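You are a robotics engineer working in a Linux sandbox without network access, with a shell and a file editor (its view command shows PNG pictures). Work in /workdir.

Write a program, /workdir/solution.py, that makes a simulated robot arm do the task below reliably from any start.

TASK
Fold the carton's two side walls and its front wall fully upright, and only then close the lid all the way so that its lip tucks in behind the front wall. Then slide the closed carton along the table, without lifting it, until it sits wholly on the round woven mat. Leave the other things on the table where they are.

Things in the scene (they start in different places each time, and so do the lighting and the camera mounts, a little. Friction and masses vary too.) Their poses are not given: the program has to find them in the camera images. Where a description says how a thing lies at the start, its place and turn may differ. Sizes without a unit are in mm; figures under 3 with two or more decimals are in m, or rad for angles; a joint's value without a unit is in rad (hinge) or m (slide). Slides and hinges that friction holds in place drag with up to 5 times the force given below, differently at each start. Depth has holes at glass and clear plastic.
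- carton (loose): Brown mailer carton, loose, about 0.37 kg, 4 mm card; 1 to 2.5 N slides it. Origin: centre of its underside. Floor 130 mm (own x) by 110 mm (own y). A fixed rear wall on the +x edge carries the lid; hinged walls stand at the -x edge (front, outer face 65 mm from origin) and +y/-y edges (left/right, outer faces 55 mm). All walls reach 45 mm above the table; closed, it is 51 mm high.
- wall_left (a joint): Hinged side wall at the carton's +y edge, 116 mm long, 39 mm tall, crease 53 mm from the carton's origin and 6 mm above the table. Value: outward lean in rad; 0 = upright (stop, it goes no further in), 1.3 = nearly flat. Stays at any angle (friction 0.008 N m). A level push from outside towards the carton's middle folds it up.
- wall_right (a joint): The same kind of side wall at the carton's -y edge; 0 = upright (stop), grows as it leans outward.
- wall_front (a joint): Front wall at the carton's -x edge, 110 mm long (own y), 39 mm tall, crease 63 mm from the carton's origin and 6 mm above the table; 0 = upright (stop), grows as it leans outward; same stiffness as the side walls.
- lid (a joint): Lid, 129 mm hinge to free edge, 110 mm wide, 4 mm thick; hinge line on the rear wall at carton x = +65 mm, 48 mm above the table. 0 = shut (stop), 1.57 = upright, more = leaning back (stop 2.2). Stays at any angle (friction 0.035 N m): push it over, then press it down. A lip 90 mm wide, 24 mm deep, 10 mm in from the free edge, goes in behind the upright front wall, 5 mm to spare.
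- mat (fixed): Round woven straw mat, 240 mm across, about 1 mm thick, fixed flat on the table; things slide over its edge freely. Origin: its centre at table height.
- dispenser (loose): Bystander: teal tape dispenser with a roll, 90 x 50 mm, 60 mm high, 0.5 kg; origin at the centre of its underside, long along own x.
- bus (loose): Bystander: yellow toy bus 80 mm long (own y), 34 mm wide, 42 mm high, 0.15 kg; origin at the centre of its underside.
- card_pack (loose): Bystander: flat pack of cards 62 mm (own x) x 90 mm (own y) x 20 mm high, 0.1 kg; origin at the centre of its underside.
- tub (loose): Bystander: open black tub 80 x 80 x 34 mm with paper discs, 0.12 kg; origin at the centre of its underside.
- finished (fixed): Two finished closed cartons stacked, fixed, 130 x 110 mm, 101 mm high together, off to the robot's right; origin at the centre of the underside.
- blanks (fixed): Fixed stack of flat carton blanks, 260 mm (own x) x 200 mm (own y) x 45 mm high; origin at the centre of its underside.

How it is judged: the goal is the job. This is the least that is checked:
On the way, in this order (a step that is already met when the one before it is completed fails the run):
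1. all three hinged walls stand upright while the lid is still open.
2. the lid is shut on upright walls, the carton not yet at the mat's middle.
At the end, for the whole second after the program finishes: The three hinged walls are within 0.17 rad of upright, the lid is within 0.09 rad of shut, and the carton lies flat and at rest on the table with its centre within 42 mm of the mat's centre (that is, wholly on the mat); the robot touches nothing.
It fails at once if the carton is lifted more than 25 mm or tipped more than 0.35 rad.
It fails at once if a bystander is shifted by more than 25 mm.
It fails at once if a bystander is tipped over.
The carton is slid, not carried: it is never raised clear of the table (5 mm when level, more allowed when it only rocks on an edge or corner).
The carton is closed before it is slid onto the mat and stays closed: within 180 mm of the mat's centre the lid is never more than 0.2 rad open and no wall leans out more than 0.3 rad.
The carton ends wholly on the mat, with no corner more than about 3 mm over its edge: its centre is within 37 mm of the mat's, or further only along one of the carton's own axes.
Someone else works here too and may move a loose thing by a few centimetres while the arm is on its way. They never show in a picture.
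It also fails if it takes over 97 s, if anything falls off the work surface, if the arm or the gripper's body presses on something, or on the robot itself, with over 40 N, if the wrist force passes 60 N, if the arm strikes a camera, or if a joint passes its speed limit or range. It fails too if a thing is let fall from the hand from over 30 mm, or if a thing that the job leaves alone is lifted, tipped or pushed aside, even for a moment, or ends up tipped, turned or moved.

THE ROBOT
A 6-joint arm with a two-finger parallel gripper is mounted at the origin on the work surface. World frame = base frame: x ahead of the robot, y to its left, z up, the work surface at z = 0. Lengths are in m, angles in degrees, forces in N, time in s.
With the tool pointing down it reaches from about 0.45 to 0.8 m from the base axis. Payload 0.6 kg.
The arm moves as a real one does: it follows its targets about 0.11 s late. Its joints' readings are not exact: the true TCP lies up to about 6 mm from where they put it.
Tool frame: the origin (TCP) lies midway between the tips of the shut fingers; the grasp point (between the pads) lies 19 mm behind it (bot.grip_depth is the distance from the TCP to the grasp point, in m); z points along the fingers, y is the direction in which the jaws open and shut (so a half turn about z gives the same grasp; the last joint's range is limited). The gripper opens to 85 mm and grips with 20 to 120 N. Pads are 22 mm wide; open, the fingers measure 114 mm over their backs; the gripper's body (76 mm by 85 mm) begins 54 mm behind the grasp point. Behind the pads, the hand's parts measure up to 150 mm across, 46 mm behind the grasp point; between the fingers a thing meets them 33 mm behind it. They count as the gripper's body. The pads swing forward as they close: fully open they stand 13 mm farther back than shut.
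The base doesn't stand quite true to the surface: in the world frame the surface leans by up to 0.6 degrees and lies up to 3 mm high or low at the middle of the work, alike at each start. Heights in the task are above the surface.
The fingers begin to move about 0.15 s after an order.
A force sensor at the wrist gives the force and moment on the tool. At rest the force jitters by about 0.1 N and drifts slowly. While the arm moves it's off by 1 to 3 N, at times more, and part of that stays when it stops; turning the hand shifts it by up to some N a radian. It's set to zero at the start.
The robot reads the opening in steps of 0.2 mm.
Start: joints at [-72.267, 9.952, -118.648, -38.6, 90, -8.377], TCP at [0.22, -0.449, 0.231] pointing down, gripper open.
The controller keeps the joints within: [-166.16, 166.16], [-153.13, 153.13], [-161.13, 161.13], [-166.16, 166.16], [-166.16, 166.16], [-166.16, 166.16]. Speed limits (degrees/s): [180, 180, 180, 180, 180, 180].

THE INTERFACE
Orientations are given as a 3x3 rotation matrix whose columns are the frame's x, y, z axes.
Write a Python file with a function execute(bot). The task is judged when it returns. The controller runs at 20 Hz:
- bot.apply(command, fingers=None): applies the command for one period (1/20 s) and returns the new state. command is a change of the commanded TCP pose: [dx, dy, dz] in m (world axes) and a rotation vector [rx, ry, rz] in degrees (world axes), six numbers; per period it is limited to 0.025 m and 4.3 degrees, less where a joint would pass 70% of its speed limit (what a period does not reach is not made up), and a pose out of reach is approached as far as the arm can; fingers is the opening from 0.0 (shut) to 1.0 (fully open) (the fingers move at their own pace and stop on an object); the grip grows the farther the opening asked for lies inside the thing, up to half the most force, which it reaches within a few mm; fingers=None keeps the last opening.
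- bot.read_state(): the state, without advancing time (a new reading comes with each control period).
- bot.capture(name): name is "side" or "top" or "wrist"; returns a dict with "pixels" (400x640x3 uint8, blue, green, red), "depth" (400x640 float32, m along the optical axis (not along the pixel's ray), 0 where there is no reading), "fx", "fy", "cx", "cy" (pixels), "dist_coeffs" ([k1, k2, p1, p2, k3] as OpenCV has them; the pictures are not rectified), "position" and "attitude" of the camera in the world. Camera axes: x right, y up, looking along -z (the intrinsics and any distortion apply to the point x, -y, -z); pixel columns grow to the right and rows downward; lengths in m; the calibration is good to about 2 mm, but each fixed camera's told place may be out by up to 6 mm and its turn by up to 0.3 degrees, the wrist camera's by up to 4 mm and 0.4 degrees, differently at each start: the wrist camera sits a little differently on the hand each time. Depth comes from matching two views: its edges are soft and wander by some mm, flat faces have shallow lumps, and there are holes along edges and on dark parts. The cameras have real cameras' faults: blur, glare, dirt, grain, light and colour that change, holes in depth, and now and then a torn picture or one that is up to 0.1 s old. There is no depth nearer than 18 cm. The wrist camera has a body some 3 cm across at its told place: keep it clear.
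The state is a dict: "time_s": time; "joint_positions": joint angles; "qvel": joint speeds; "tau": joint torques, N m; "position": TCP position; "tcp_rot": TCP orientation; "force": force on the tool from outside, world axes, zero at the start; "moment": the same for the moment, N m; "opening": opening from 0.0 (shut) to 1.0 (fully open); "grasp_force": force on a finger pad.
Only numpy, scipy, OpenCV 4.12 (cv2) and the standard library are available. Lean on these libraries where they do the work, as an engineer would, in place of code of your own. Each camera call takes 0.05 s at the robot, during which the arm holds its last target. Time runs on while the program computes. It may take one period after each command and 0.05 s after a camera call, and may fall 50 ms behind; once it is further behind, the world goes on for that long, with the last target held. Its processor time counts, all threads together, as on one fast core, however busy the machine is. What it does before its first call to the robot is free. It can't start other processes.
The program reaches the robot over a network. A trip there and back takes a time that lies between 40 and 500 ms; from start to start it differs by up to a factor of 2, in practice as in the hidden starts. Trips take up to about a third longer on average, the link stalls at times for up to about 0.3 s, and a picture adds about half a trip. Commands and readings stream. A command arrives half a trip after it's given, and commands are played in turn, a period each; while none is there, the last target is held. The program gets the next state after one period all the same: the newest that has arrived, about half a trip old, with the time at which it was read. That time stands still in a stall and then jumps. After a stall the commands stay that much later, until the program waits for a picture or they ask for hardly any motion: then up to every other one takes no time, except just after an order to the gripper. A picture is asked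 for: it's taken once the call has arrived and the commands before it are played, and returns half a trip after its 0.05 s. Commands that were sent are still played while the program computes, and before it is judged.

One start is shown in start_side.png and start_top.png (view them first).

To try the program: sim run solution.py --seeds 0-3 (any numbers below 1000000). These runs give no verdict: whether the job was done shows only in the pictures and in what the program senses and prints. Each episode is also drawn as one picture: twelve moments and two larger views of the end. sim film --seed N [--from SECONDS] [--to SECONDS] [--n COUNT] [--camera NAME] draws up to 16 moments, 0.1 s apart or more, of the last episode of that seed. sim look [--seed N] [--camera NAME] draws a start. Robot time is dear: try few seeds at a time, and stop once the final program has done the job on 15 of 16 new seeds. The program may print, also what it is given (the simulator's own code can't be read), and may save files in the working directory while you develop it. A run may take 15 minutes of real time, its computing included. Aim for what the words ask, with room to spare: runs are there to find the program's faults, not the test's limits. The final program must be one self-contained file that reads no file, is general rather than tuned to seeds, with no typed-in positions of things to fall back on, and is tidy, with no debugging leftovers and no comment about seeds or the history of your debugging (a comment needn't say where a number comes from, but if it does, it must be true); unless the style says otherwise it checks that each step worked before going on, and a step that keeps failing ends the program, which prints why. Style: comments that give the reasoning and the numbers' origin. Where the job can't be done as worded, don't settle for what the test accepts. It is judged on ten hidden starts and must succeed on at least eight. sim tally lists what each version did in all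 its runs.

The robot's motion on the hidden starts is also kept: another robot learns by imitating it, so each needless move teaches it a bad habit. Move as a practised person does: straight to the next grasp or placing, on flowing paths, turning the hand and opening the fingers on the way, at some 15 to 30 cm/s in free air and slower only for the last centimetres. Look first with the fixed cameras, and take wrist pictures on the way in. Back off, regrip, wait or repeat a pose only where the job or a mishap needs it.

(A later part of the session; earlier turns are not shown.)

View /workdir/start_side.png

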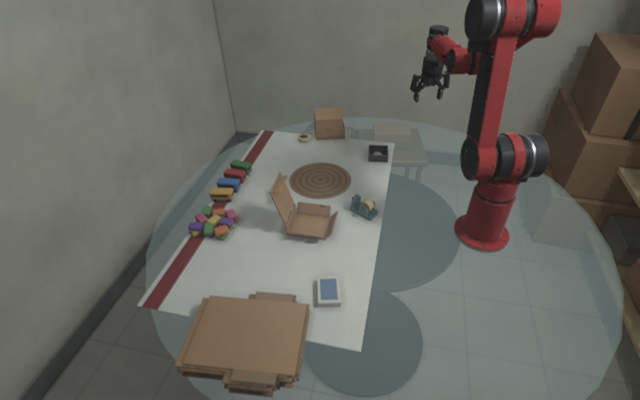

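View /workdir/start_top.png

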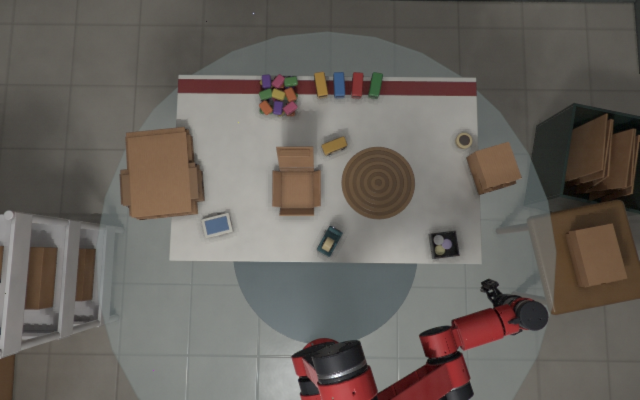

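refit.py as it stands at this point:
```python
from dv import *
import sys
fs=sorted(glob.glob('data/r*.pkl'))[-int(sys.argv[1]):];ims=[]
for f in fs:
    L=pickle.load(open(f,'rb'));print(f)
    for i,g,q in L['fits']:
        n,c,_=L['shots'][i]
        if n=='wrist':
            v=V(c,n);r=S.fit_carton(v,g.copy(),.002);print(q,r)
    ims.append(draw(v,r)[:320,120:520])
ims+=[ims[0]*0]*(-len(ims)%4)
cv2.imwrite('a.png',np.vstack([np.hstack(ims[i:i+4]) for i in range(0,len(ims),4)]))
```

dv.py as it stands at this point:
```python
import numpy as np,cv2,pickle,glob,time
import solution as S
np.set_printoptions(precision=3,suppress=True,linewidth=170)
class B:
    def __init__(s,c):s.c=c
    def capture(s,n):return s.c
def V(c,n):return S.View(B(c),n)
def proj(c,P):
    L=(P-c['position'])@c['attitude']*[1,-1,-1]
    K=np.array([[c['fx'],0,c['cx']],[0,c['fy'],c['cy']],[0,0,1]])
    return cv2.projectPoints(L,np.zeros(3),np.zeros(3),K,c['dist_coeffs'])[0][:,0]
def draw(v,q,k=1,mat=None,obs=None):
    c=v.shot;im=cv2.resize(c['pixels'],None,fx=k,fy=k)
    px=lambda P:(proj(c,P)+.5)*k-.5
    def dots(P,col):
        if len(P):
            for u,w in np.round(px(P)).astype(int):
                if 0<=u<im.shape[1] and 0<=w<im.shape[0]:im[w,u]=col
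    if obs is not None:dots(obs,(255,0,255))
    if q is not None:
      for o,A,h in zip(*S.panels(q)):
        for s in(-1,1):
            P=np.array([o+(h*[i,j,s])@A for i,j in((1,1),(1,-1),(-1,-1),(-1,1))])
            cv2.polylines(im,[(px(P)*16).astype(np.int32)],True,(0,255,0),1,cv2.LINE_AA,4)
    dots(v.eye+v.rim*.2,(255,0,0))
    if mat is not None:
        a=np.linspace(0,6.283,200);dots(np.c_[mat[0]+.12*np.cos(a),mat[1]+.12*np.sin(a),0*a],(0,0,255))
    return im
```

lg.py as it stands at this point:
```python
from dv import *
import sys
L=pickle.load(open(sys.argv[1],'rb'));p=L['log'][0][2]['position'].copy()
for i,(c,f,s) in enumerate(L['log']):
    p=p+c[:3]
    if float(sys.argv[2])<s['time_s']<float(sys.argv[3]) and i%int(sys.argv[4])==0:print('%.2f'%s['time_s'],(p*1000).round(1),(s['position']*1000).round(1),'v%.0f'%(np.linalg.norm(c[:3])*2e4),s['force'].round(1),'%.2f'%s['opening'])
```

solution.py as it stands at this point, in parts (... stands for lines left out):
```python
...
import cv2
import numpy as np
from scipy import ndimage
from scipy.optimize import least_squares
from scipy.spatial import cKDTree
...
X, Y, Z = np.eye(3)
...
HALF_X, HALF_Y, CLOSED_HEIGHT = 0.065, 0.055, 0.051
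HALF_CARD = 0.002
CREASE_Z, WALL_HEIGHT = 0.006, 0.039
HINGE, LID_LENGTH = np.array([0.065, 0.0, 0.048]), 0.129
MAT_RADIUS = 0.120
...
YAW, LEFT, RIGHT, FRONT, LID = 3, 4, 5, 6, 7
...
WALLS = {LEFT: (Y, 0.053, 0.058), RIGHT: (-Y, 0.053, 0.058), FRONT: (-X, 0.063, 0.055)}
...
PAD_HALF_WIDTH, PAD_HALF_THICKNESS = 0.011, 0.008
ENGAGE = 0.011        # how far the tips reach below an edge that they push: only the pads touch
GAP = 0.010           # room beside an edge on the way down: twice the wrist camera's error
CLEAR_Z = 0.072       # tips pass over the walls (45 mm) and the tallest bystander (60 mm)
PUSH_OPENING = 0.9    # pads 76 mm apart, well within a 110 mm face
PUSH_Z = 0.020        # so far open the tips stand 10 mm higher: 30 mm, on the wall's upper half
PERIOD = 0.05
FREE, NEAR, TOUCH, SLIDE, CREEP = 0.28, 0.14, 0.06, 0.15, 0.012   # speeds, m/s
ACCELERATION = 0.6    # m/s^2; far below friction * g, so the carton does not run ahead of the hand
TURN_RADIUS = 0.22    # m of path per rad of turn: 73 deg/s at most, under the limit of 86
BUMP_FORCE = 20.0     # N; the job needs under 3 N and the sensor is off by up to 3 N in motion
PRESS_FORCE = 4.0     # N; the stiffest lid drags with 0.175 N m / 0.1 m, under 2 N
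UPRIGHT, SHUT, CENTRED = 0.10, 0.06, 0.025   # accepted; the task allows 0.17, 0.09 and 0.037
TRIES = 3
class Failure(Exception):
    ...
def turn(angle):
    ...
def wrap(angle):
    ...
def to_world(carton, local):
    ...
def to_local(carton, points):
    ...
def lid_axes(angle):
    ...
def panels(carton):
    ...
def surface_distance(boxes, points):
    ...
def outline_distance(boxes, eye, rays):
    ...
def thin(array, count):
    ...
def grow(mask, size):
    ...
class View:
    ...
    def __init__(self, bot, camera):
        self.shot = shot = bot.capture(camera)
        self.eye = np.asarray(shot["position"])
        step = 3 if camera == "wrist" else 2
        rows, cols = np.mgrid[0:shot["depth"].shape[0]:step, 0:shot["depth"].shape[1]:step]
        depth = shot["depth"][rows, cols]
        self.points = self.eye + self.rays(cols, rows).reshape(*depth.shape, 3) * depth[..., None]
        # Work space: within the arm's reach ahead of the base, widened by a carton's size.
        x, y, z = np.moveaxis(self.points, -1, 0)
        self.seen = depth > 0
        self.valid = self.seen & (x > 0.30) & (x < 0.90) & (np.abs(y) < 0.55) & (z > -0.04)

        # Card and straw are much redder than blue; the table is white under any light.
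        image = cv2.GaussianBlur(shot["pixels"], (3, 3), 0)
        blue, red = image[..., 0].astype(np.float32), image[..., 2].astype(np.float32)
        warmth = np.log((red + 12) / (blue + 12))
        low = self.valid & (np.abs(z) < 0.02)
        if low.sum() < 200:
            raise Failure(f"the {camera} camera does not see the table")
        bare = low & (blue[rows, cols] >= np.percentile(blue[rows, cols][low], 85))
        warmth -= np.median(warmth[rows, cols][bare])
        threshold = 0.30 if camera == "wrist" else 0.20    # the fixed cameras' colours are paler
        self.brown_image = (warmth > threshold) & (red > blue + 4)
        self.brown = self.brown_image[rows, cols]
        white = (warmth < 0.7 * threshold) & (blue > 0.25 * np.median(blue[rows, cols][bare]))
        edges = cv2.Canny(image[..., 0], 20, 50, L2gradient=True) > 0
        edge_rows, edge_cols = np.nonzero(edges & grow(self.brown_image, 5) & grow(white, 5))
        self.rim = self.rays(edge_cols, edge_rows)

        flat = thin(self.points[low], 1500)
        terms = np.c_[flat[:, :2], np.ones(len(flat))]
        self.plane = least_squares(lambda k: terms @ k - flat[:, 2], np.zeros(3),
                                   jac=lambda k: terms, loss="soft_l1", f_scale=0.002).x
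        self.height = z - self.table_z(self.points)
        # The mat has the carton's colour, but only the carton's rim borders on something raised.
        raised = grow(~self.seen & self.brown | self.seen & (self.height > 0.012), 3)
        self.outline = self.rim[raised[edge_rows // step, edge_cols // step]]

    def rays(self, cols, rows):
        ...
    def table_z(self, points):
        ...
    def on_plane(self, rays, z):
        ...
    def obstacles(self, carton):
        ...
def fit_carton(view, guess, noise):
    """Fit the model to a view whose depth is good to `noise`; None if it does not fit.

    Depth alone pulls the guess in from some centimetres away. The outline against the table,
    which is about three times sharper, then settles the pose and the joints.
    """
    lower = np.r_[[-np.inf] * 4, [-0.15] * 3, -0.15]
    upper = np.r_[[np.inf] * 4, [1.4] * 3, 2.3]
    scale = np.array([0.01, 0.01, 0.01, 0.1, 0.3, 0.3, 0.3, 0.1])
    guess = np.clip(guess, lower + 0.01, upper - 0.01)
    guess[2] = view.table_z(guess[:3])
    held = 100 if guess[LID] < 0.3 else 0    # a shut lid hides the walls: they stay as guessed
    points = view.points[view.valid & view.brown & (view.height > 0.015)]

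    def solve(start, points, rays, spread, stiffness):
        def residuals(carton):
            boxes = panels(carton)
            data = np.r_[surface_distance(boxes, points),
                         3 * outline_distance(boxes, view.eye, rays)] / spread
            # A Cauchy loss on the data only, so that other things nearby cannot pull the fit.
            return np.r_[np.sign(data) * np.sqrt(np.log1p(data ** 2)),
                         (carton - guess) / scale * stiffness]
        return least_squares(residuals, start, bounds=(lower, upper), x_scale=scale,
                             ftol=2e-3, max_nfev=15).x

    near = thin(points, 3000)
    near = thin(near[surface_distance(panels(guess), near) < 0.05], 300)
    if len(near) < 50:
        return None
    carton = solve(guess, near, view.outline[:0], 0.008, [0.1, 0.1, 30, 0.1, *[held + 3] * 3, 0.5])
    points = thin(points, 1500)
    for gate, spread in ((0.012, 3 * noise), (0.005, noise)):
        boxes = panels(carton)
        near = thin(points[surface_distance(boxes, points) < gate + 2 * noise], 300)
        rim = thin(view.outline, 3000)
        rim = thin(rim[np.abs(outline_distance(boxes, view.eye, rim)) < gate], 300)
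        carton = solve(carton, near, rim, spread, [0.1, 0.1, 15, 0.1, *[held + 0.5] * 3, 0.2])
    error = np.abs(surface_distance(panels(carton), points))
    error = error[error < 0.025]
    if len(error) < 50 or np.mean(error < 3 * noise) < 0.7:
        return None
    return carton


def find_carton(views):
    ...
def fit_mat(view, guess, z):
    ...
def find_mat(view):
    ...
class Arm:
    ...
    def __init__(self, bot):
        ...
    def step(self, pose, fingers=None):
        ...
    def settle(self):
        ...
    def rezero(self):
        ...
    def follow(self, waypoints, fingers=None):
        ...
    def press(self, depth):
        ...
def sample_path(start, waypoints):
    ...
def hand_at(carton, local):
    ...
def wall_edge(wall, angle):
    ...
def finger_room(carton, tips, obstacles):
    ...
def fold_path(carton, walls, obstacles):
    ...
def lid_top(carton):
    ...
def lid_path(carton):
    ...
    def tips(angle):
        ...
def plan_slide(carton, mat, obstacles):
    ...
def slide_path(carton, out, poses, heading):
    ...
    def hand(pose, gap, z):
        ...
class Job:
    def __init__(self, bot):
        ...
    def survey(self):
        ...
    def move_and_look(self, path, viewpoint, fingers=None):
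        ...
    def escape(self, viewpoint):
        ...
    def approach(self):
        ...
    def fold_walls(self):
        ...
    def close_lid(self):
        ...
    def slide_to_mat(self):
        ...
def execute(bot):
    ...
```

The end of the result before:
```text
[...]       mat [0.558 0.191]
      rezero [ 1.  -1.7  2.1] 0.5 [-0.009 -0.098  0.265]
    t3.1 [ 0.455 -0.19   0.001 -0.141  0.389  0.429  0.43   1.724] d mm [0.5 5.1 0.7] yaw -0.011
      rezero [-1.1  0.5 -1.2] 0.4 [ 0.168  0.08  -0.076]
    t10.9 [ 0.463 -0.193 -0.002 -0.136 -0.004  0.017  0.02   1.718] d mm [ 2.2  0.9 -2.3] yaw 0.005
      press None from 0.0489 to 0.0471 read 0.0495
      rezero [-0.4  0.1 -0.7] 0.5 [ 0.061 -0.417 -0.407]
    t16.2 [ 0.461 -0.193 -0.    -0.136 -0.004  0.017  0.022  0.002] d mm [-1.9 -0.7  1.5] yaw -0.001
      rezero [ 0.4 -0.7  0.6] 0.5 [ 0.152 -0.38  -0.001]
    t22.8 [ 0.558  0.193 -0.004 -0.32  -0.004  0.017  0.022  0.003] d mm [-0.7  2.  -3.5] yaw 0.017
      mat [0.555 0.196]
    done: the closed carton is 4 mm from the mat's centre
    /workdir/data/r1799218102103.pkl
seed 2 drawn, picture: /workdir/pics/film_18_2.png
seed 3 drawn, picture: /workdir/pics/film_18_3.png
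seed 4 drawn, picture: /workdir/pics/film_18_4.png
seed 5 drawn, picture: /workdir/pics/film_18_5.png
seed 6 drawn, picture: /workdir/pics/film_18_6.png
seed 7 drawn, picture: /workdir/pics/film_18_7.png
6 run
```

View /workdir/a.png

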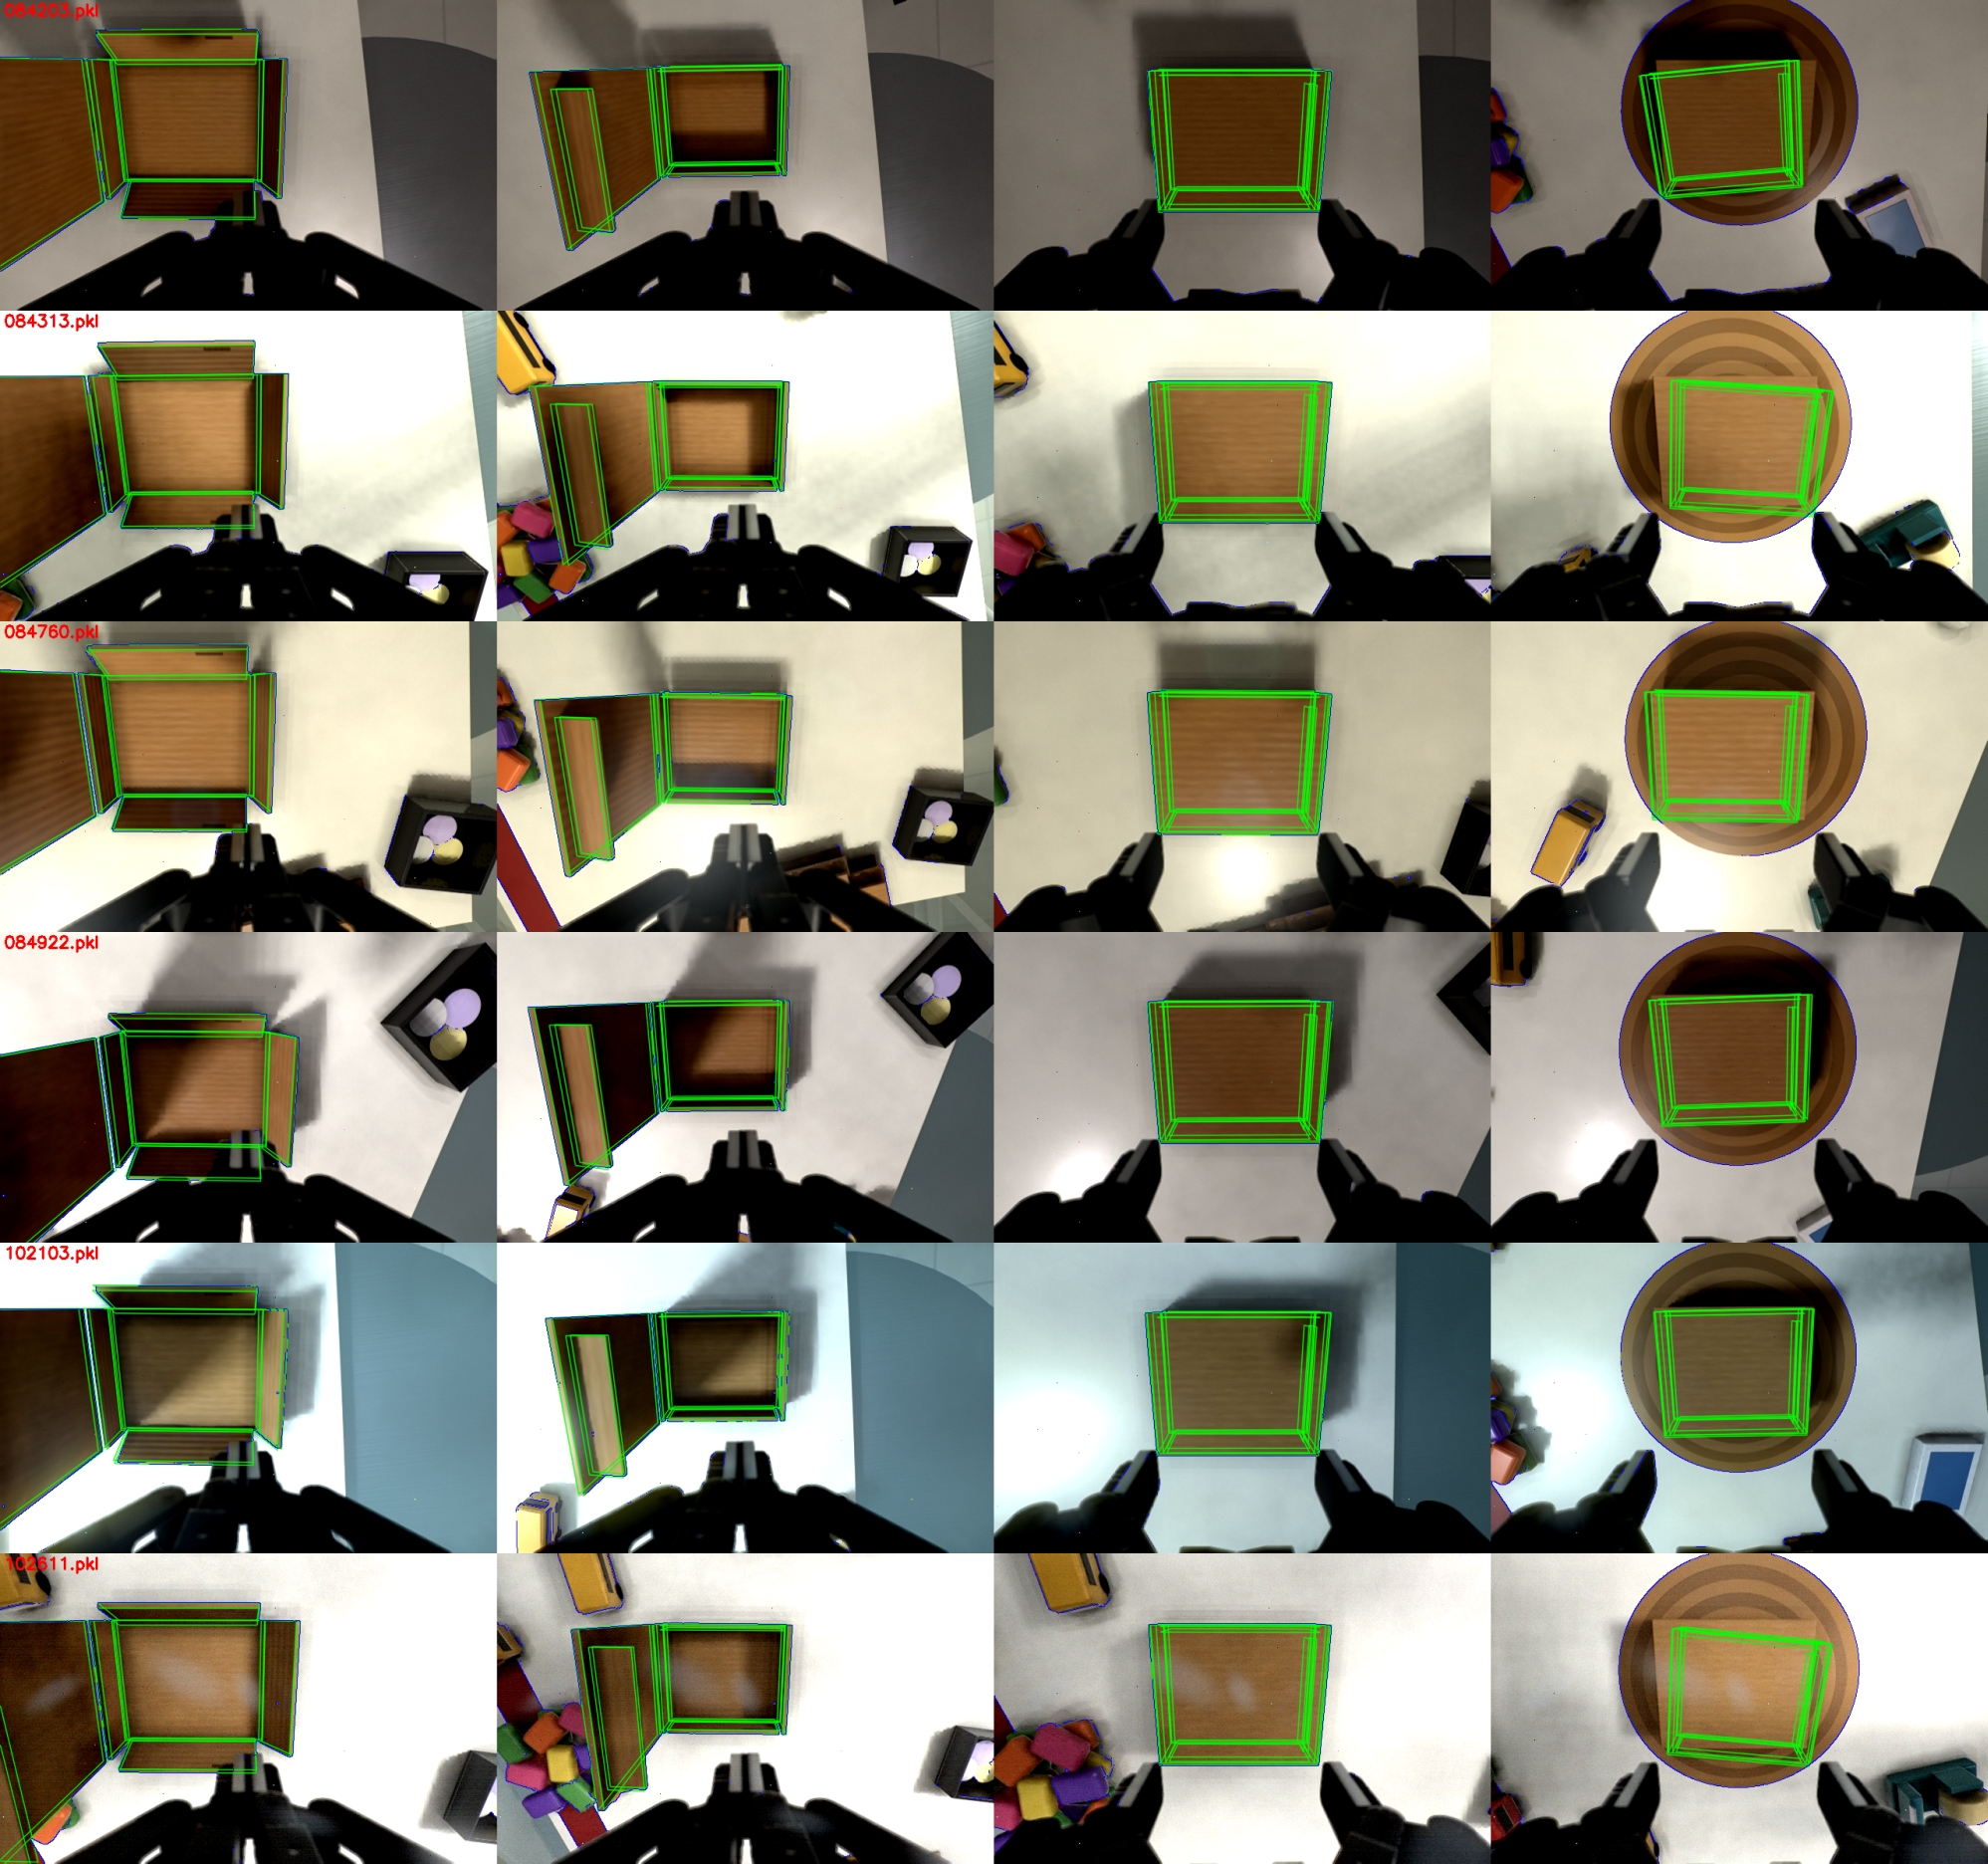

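```bash
cd /workdir; python3 - <<'E'
s=open('solution.py').read()
def rep(a,b):
    global s
    assert s.count(a)==1,a
    s=s.replace(a,b)
rep('''        raised = grow(~self.seen & self.brown | self.seen & (self.height > 0.012), 3)
''','''        raised = grow(self.valid & (self.height > 0.015), 7)
''')
rep('''    held = 100 if guess[LID] < 0.3 else 0    # a shut lid hides the walls: they stay as guessed
''','''    held = 100 if guess[LID] < 0.3 else 0    # a shut lid hides the walls: they stay as guessed
''')
open('solution.py','w').write(s)
E
python3 refit.py 8; python3 - <<'E'
import sys;sys.path.insert(0,'/workdir')
from dv import *
ims=[]
for f in ('data/r1799218084922.pkl','data/r1799218102103.pkl'):
    L=pickle.load(open('/workdir/'+f,'rb'));r=[]
    for k in (2,3):
        im=L['shots'][L['fits'][k][0]][1]['pixels'][70:290,180:460]
        r.append(cv2.resize(((im/255.)**.5*255).astype(np.uint8),None,fx=3,fy=3,interpolation=cv2.INTER_CUBIC))
    ims.append(np.hstack(r))
cv2.imwrite('/workdir/b.png',np.vstack(ims))
E
python3 lg.py data/r1799218084922.pkl 5.5 8.5 1
```

View /workdir/a.png

View /workdir/b.png

```text
data/r1799217941289.pkl
[ 0.531 -0.269 -0.001  0.274  0.31   0.608  0.526  1.75 ] [ 0.531 -0.269 -0.001  0.274  0.31   0.608  0.524  1.759]
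[ 0.543 -0.267 -0.     0.277 -0.013 -0.022  0.026  1.735] [ 0.543 -0.267  0.     0.277 -0.018 -0.023  0.026  1.731]
[ 0.541 -0.268 -0.001  0.279  0.082 -0.016  0.038  0.002] [ 0.541 -0.268 -0.001  0.279 -0.013 -0.022  0.029 -0.001]
[ 0.543  0.216 -0.005  0.312  0.306  0.243  0.329  0.006] [ 0.538  0.209 -0.005  0.28   0.084 -0.016  0.039  0.005]
data/r1799217941316.pkl
[ 0.572  0.111 -0.003 -0.406  0.587  0.606  0.289  1.91 ] [ 0.572  0.112 -0.004 -0.403  0.557  0.629  0.296  1.959]
[ 0.582  0.111 -0.002 -0.412 -0.013 -0.057  0.028  1.935] [ 0.583  0.111 -0.003 -0.417 -0.027  0.043  0.027  1.938]
[ 0.58   0.112 -0.003 -0.42  -0.013  0.017  0.029 -0.003] [ 0.58   0.112 -0.003 -0.419 -0.013 -0.057  0.028 -0.002]
[ 0.577 -0.121 -0.001  0.049 -0.032  0.288  0.731 -0.004] [ 0.576 -0.126 -0.001  0.096 -0.013  0.017  0.029 -0.   ]
data/r1799218084203.pkl
[ 0.476 -0.256 -0.004 -0.227  0.614  0.558  0.395  1.791] [ 0.476 -0.256 -0.003 -0.227  0.618  0.555  0.39   1.799]
[ 0.483 -0.262 -0.002 -0.213 -0.015  0.024  0.026  1.777] [ 0.483 -0.262 -0.003 -0.213 -0.013  0.026  0.019  1.779]
[ 0.481 -0.262 -0.003 -0.214 -0.015  0.023  0.028  0.001] [ 0.481 -0.262 -0.003 -0.213 -0.015  0.024  0.027  0.   ]
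[ 0.576  0.187 -0.007 -0.123 -0.015  0.023  0.028  0.002] [ 0.569  0.184 -0.007 -0.194 -0.015  0.023  0.028  0.004]
data/r1799218084313.pkl
[ 0.568  0.101 -0.008 -0.326  0.487  0.668  0.497  1.795] [ 0.568  0.101 -0.009 -0.326  0.486  0.667  0.5    1.792]
[ 0.579  0.1   -0.006 -0.33  -0.017 -0.031  0.033  1.77 ] [ 0.579  0.1   -0.006 -0.33  -0.015 -0.032  0.033  1.771]
[ 0.576  0.101 -0.008 -0.332 -0.017 -0.031  0.033  0.002] [ 0.576  0.101 -0.008 -0.332 -0.017 -0.031  0.034  0.003]
[ 0.541 -0.162 -0.006 -0.296 -0.017 -0.031  0.034  0.003] [ 0.545 -0.165 -0.006 -0.244 -0.017 -0.031  0.034  0.003]
data/r1799218084760.pkl
[ 0.571  0.233 -0.007 -0.236  0.532  0.54   0.365  1.809] [ 0.57   0.233 -0.006 -0.24   0.523  0.525  0.355  1.77 ]
[ 0.58   0.237 -0.006 -0.25  -0.003  0.048  0.031  1.786] [ 0.58   0.237 -0.006 -0.251 -0.007  0.049  0.029  1.785]
[ 0.578  0.238 -0.007 -0.257 -0.003  0.047  0.035  0.004] [ 0.578  0.238 -0.007 -0.257 -0.003  0.046  0.035  0.003]
[ 0.571 -0.14  -0.004  0.126 -0.003  0.047  0.036  0.007] [ 0.569 -0.141 -0.004  0.143 -0.003  0.047  0.035  0.006]
data/r1799218084922.pkl
[ 0.565 -0.213 -0.001  0.187  0.342  0.457  0.529  1.788] [ 0.565 -0.213 -0.001  0.187  0.384  0.458  0.522  1.802]
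[ 0.576 -0.212 -0.     0.193 -0.015  0.017  0.071  1.775] [ 0.576 -0.212 -0.001  0.193 -0.005  0.025  0.08   1.772]
[ 0.574 -0.213 -0.002  0.196 -0.015  0.02   0.065  0.011] [ 0.574 -0.213 -0.001  0.194 -0.015  0.019  0.064  0.009]
[ 0.528  0.142 -0.004  0.029 -0.015  0.02   0.065  0.002] [ 0.528  0.142 -0.004  0.029 -0.015  0.02   0.065  0.002]
data/r1799218102103.pkl
[ 0.455 -0.19   0.001 -0.141  0.389  0.429  0.43   1.724] [ 0.455 -0.191  0.001 -0.137  0.392  0.412  0.428  1.732]
[ 0.463 -0.193 -0.002 -0.136 -0.004  0.017  0.02   1.718] [ 0.464 -0.193  0.    -0.136 -0.018  0.016  0.024  1.712]
[ 0.461 -0.193 -0.    -0.136 -0.004  0.017  0.022  0.002] [ 0.461 -0.193 -0.    -0.136 -0.004  0.017  0.022  0.001]
[ 0.558  0.193 -0.004 -0.32  -0.004  0.017  0.022  0.003] [ 0.56   0.192 -0.004 -0.314 -0.004  0.017  0.022  0.004]
data/r1799218102611.pkl
[ 0.643  0.123 -0.004 -0.3    0.351  0.326  0.678  1.603] [ 0.643  0.123 -0.004 -0.3    0.349  0.327  0.669  1.626]
[ 0.652  0.124 -0.001 -0.309 -0.027 -0.03   0.019  1.605] [ 0.652  0.124 -0.004 -0.311  0.007 -0.027  0.026  1.609]
[ 0.65   0.125 -0.002 -0.312 -0.027 -0.03   0.025 -0.004] [ 0.65   0.125 -0.002 -0.312 -0.027 -0.03   0.024 -0.004]
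[ 0.574 -0.142 -0.001 -0.409 -0.027 -0.03   0.026 -0.   ] [ 0.579 -0.156 -0.001 -0.316 -0.027 -0.03   0.025 -0.001]
5.52 [ 532.7 -151.4   65. ] [ 538.8 -152.5   50.4] v74 [-0.1  0.2 -0.5] 0.00
5.58 [ 530.4 -153.7   66.9] [ 538.5 -151.4   56.6] v75 [0.5 0.1 0.2] 0.00
5.62 [ 527.7 -156.7   68.2] [ 537.7 -151.3   60.2] v85 [ 0.4 -0.1 -0.1] 0.00
5.67 [ 524.4 -160.7   68.8] [ 536.  -151.3   64.1] v105 [0.5 0.2 0.4] 0.00
5.72 [ 520.3 -165.8   69. ] [ 533.9 -152.4   66.5] v131 [0.2 0.2 0.7] 0.00
5.78 [ 515.3 -172.1   69. ] [ 531.5 -154.7   68.2] v160 [ 0.7 -0.1 -0.2] 0.00
5.83 [ 509.4 -179.6   69. ] [ 528.5 -157.7   69.3] v190 [ 0.7  0.4 -0.1] 0.00
5.86 [ 502.7 -188.1   69. ] [ 526.1 -160.2   69.6] v216 [ 0.3  0.2 -0.2] 0.00
5.92 [ 495.8 -196.9   69. ] [ 520.4 -166.7   69.6] v224 [-0.4  1.1 -0.5] 0.00
5.97 [ 489.4 -205.    69. ] [ 515.5 -173.    69.7] v206 [ 0.7  1.  -0.3] 0.00
6.01 [ 483.9 -211.9   69. ] [ 511.8 -177.8   69.7] v177 [-0.3  0.3 -0.7] 0.00
6.08 [ 479.3 -217.7   68.8] [ 503.3 -188.7   69.7] v147 [ 0.2 -0.4 -0.2] 0.00
6.12 [ 475.7 -222.2   68.2] [ 496.6 -197.2   69.7] v117 [-0.1 -1.1 -0.6] 0.00
6.17 [ 472.9 -225.8   67. ] [ 490.4 -205.2   69.7] v94 [-0.6 -1.2 -0.3] 0.00
6.22 [ 470.6 -228.8   65.2] [ 484.8 -212.3   69.7] v84 [-1.1 -0.6 -0.5] 0.00
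6.27 [ 468.6 -231.3   62.7] [ 481.  -217.3   69.6] v82 [-0.7  0.  -0.3] 0.00
6.33 [ 467.  -233.3   59.5] [ 476.7 -223.1   69.1] v82 [-0.7 -0.4 -0.5] 0.00
6.38 [ 465.9 -234.6   55.7] [ 474.  -226.9   68.7] v83 [-0.6  0.  -0.5] 0.00
6.42 [ 465.3 -235.4   51.4] [ 472.1 -230.1   67.4] v89 [ 0.1 -0.6  0.2] 0.00
6.47 [ 465.  -235.8   46.3] [ 470.1 -232.5   64.9] v103 [-0.4 -0.7  0.2] 0.00
6.53 [ 465.  -235.8   40.4] [ 468.3 -234.3   61.4] v118 [-0.8 -0.3 -0.2] 0.00
6.58 [ 465.1 -235.8   34.5] [ 467.1 -235.5   57.4] v117 [-0.3 -0.1  0.2] 0.00
6.61 [ 465.5 -235.7   29.8] [ 466.6 -236.1   54.5] v94 [ 0.1 -0.1  0.5] 0.00
6.67 [ 466.6 -235.5   26.8] [ 466.1 -236.8   47.8] v65 [-0.1 -0.   0.2] 0.00
6.72 [ 468.6 -235.2   25.2] [ 465.6 -236.7   41.9] v51 [ 0.4  0.  -0.2] 0.00
6.77 [ 471.2 -234.7   24.8] [ 465.  -236.2   36.7] v54 [ 0.2  0.5 -0.5] 0.00
6.83 [ 474.1 -234.1   25.2] [ 464.7 -235.9   30.6] v59 [-0.7 -0.2 -1.5] 0.00
6.88 [ 476.9 -233.6   26. ] [ 465.6 -236.    27.3] v59 [-0.8 -0.4 -1.3] 0.00
6.92 [ 479.6 -233.1   27.2] [ 467.7 -235.8   25.7] v60 [-0.4 -0.1 -1.2] 0.00
6.97 [ 482.3 -232.6   28.3] [ 470.3 -235.8   25.7] v60 [-0.2  0.2 -0.8] 0.00
7.03 [ 485.1 -232.    29.2] [ 474.  -235.6   26.5] v60 [-0.5 -0.7 -0.3] -0.00
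7.08 [ 488.  -231.5   29.9] [ 477.  -235.1   27.2] v60 [-0.3 -0.7  0.2] -0.00
7.12 [ 490.9 -230.9   30.3] [ 479.5 -234.4   27.8] v60 [-0.3 -0.4 -1.1] -0.00
7.17 [ 493.8 -230.4   30.6] [ 482.2 -233.7   28.7] v60 [-0.7 -0.4 -0.8] -0.00
7.22 [ 496.6 -229.9   30.8] [ 485.1 -233.2   29.8] v57 [ 0.1  0.  -0.5] -0.00
7.27 [ 498.6 -229.5   31.1] [ 487.6 -232.7   30.5] v42 [-0.4 -0.3 -0.5] -0.00
7.31 [ 499.3 -229.4   32.2] [ 489.8 -232.5   30.9] v26 [-2.9 -1.4 -0.8] -0.00
7.32 [ 498.9 -229.4   34.6] [ 490.1 -232.4   30.9] v50 [-3.1 -2.1 -1.5] -0.00
7.42 [ 497.8 -229.6   38.6] [ 495.6 -231.2   31.9] v82 [-1.5 -0.3 -1.4] -0.00
7.47 [ 496.5 -229.9   43.8] [ 498.1 -230.9   32.8] v108 [-1.  -0.2 -0.4] -0.00
7.53 [ 495.1 -230.2   49.5] [ 499.1 -230.7   33. ] v117 [-0.5 -0.9 -0.8] -0.00
7.58 [ 494.2 -230.8   54.6] [ 498.8 -230.1   33.7] v104 [-0.2 -0.2 -1.6] -0.00
7.62 [ 494.  -231.9   58.7] [ 498.7 -229.9   36.4] v85 [ 0.5 -0.  -1.5] 0.00
7.67 [ 494.6 -233.5   62.2] [ 498.2 -230.1   41.1] v77 [ 0.1 -0.3 -0.4] 0.00
7.72 [ 496.  -235.6   64.9] [ 497.2 -230.6   46.6] v75 [-0.3 -0.7 -0.5] 0.00
7.78 [ 498.1 -238.1   66.9] [ 496.4 -231.3   52.2] v77 [-0.6 -0.8 -0.4] 0.00
7.83 [ 500.9 -241.1   68.2] [ 496.  -232.2   57.2] v86 [-0.4 -0.5  0.3] 0.00
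7.88 [ 504.5 -244.7   68.8] [ 495.7 -233.3   61.1] v103 [-0.4 -0.4  0.7] 0.00
7.92 [ 509.1 -249.1   69. ] [ 495.8 -234.7   63.8] v127 [-0.7 -0.   0.1] 0.00
7.97 [ 514.8 -254.4   69. ] [ 497.2 -236.8   66.1] v156 [-0.7  0.5 -0.5] 0.00
8.03 [ 521.6 -260.7   69. ] [ 499.6 -239.7   67.9] v186 [-0.7  0.1  0.7] 0.00
8.07 [ 529.3 -267.9   69. ] [ 502.6 -243.    69.3] v210 [-0.4 -0.  -0.1] 0.00
8.12 [ 537.1 -275.2   69. ] [ 506.7 -247.    70.3] v214 [-0.3 -0.2  0.4] 0.00
8.18 [ 544.2 -281.9   69. ] [ 511.5 -251.5   70.6] v194 [-0.4 -0.2 -0.3] 0.00
8.22 [ 550.1 -287.5   69. ] [ 517.1 -256.9   70.3] v164 [-0.9  0.4 -0.3] 0.00
8.27 [ 555.1 -292.1   69. ] [ 522.6 -262.1   70.1] v135 [-0.8  0.5  0.2] 0.00
8.32 [ 559.1 -295.8   68.7] [ 531.1 -270.2   70. ] v110 [ 0.  -0.3 -0.2] 0.00
8.37 [ 562.5 -299.1   67.9] [ 537.2 -276.    70.1] v96 [-0.1 -0.8  0.2] 0.00
8.42 [ 565.7 -302.    66.6] [ 543.9 -282.5   70. ] v90 [ 0.1 -1.  -0.5] 0.00
8.47 [ 568.4 -304.6   64.5] [ 550.6 -288.8   69.9] v85 [ 0.4 -0.7  0.2] 0.00
```

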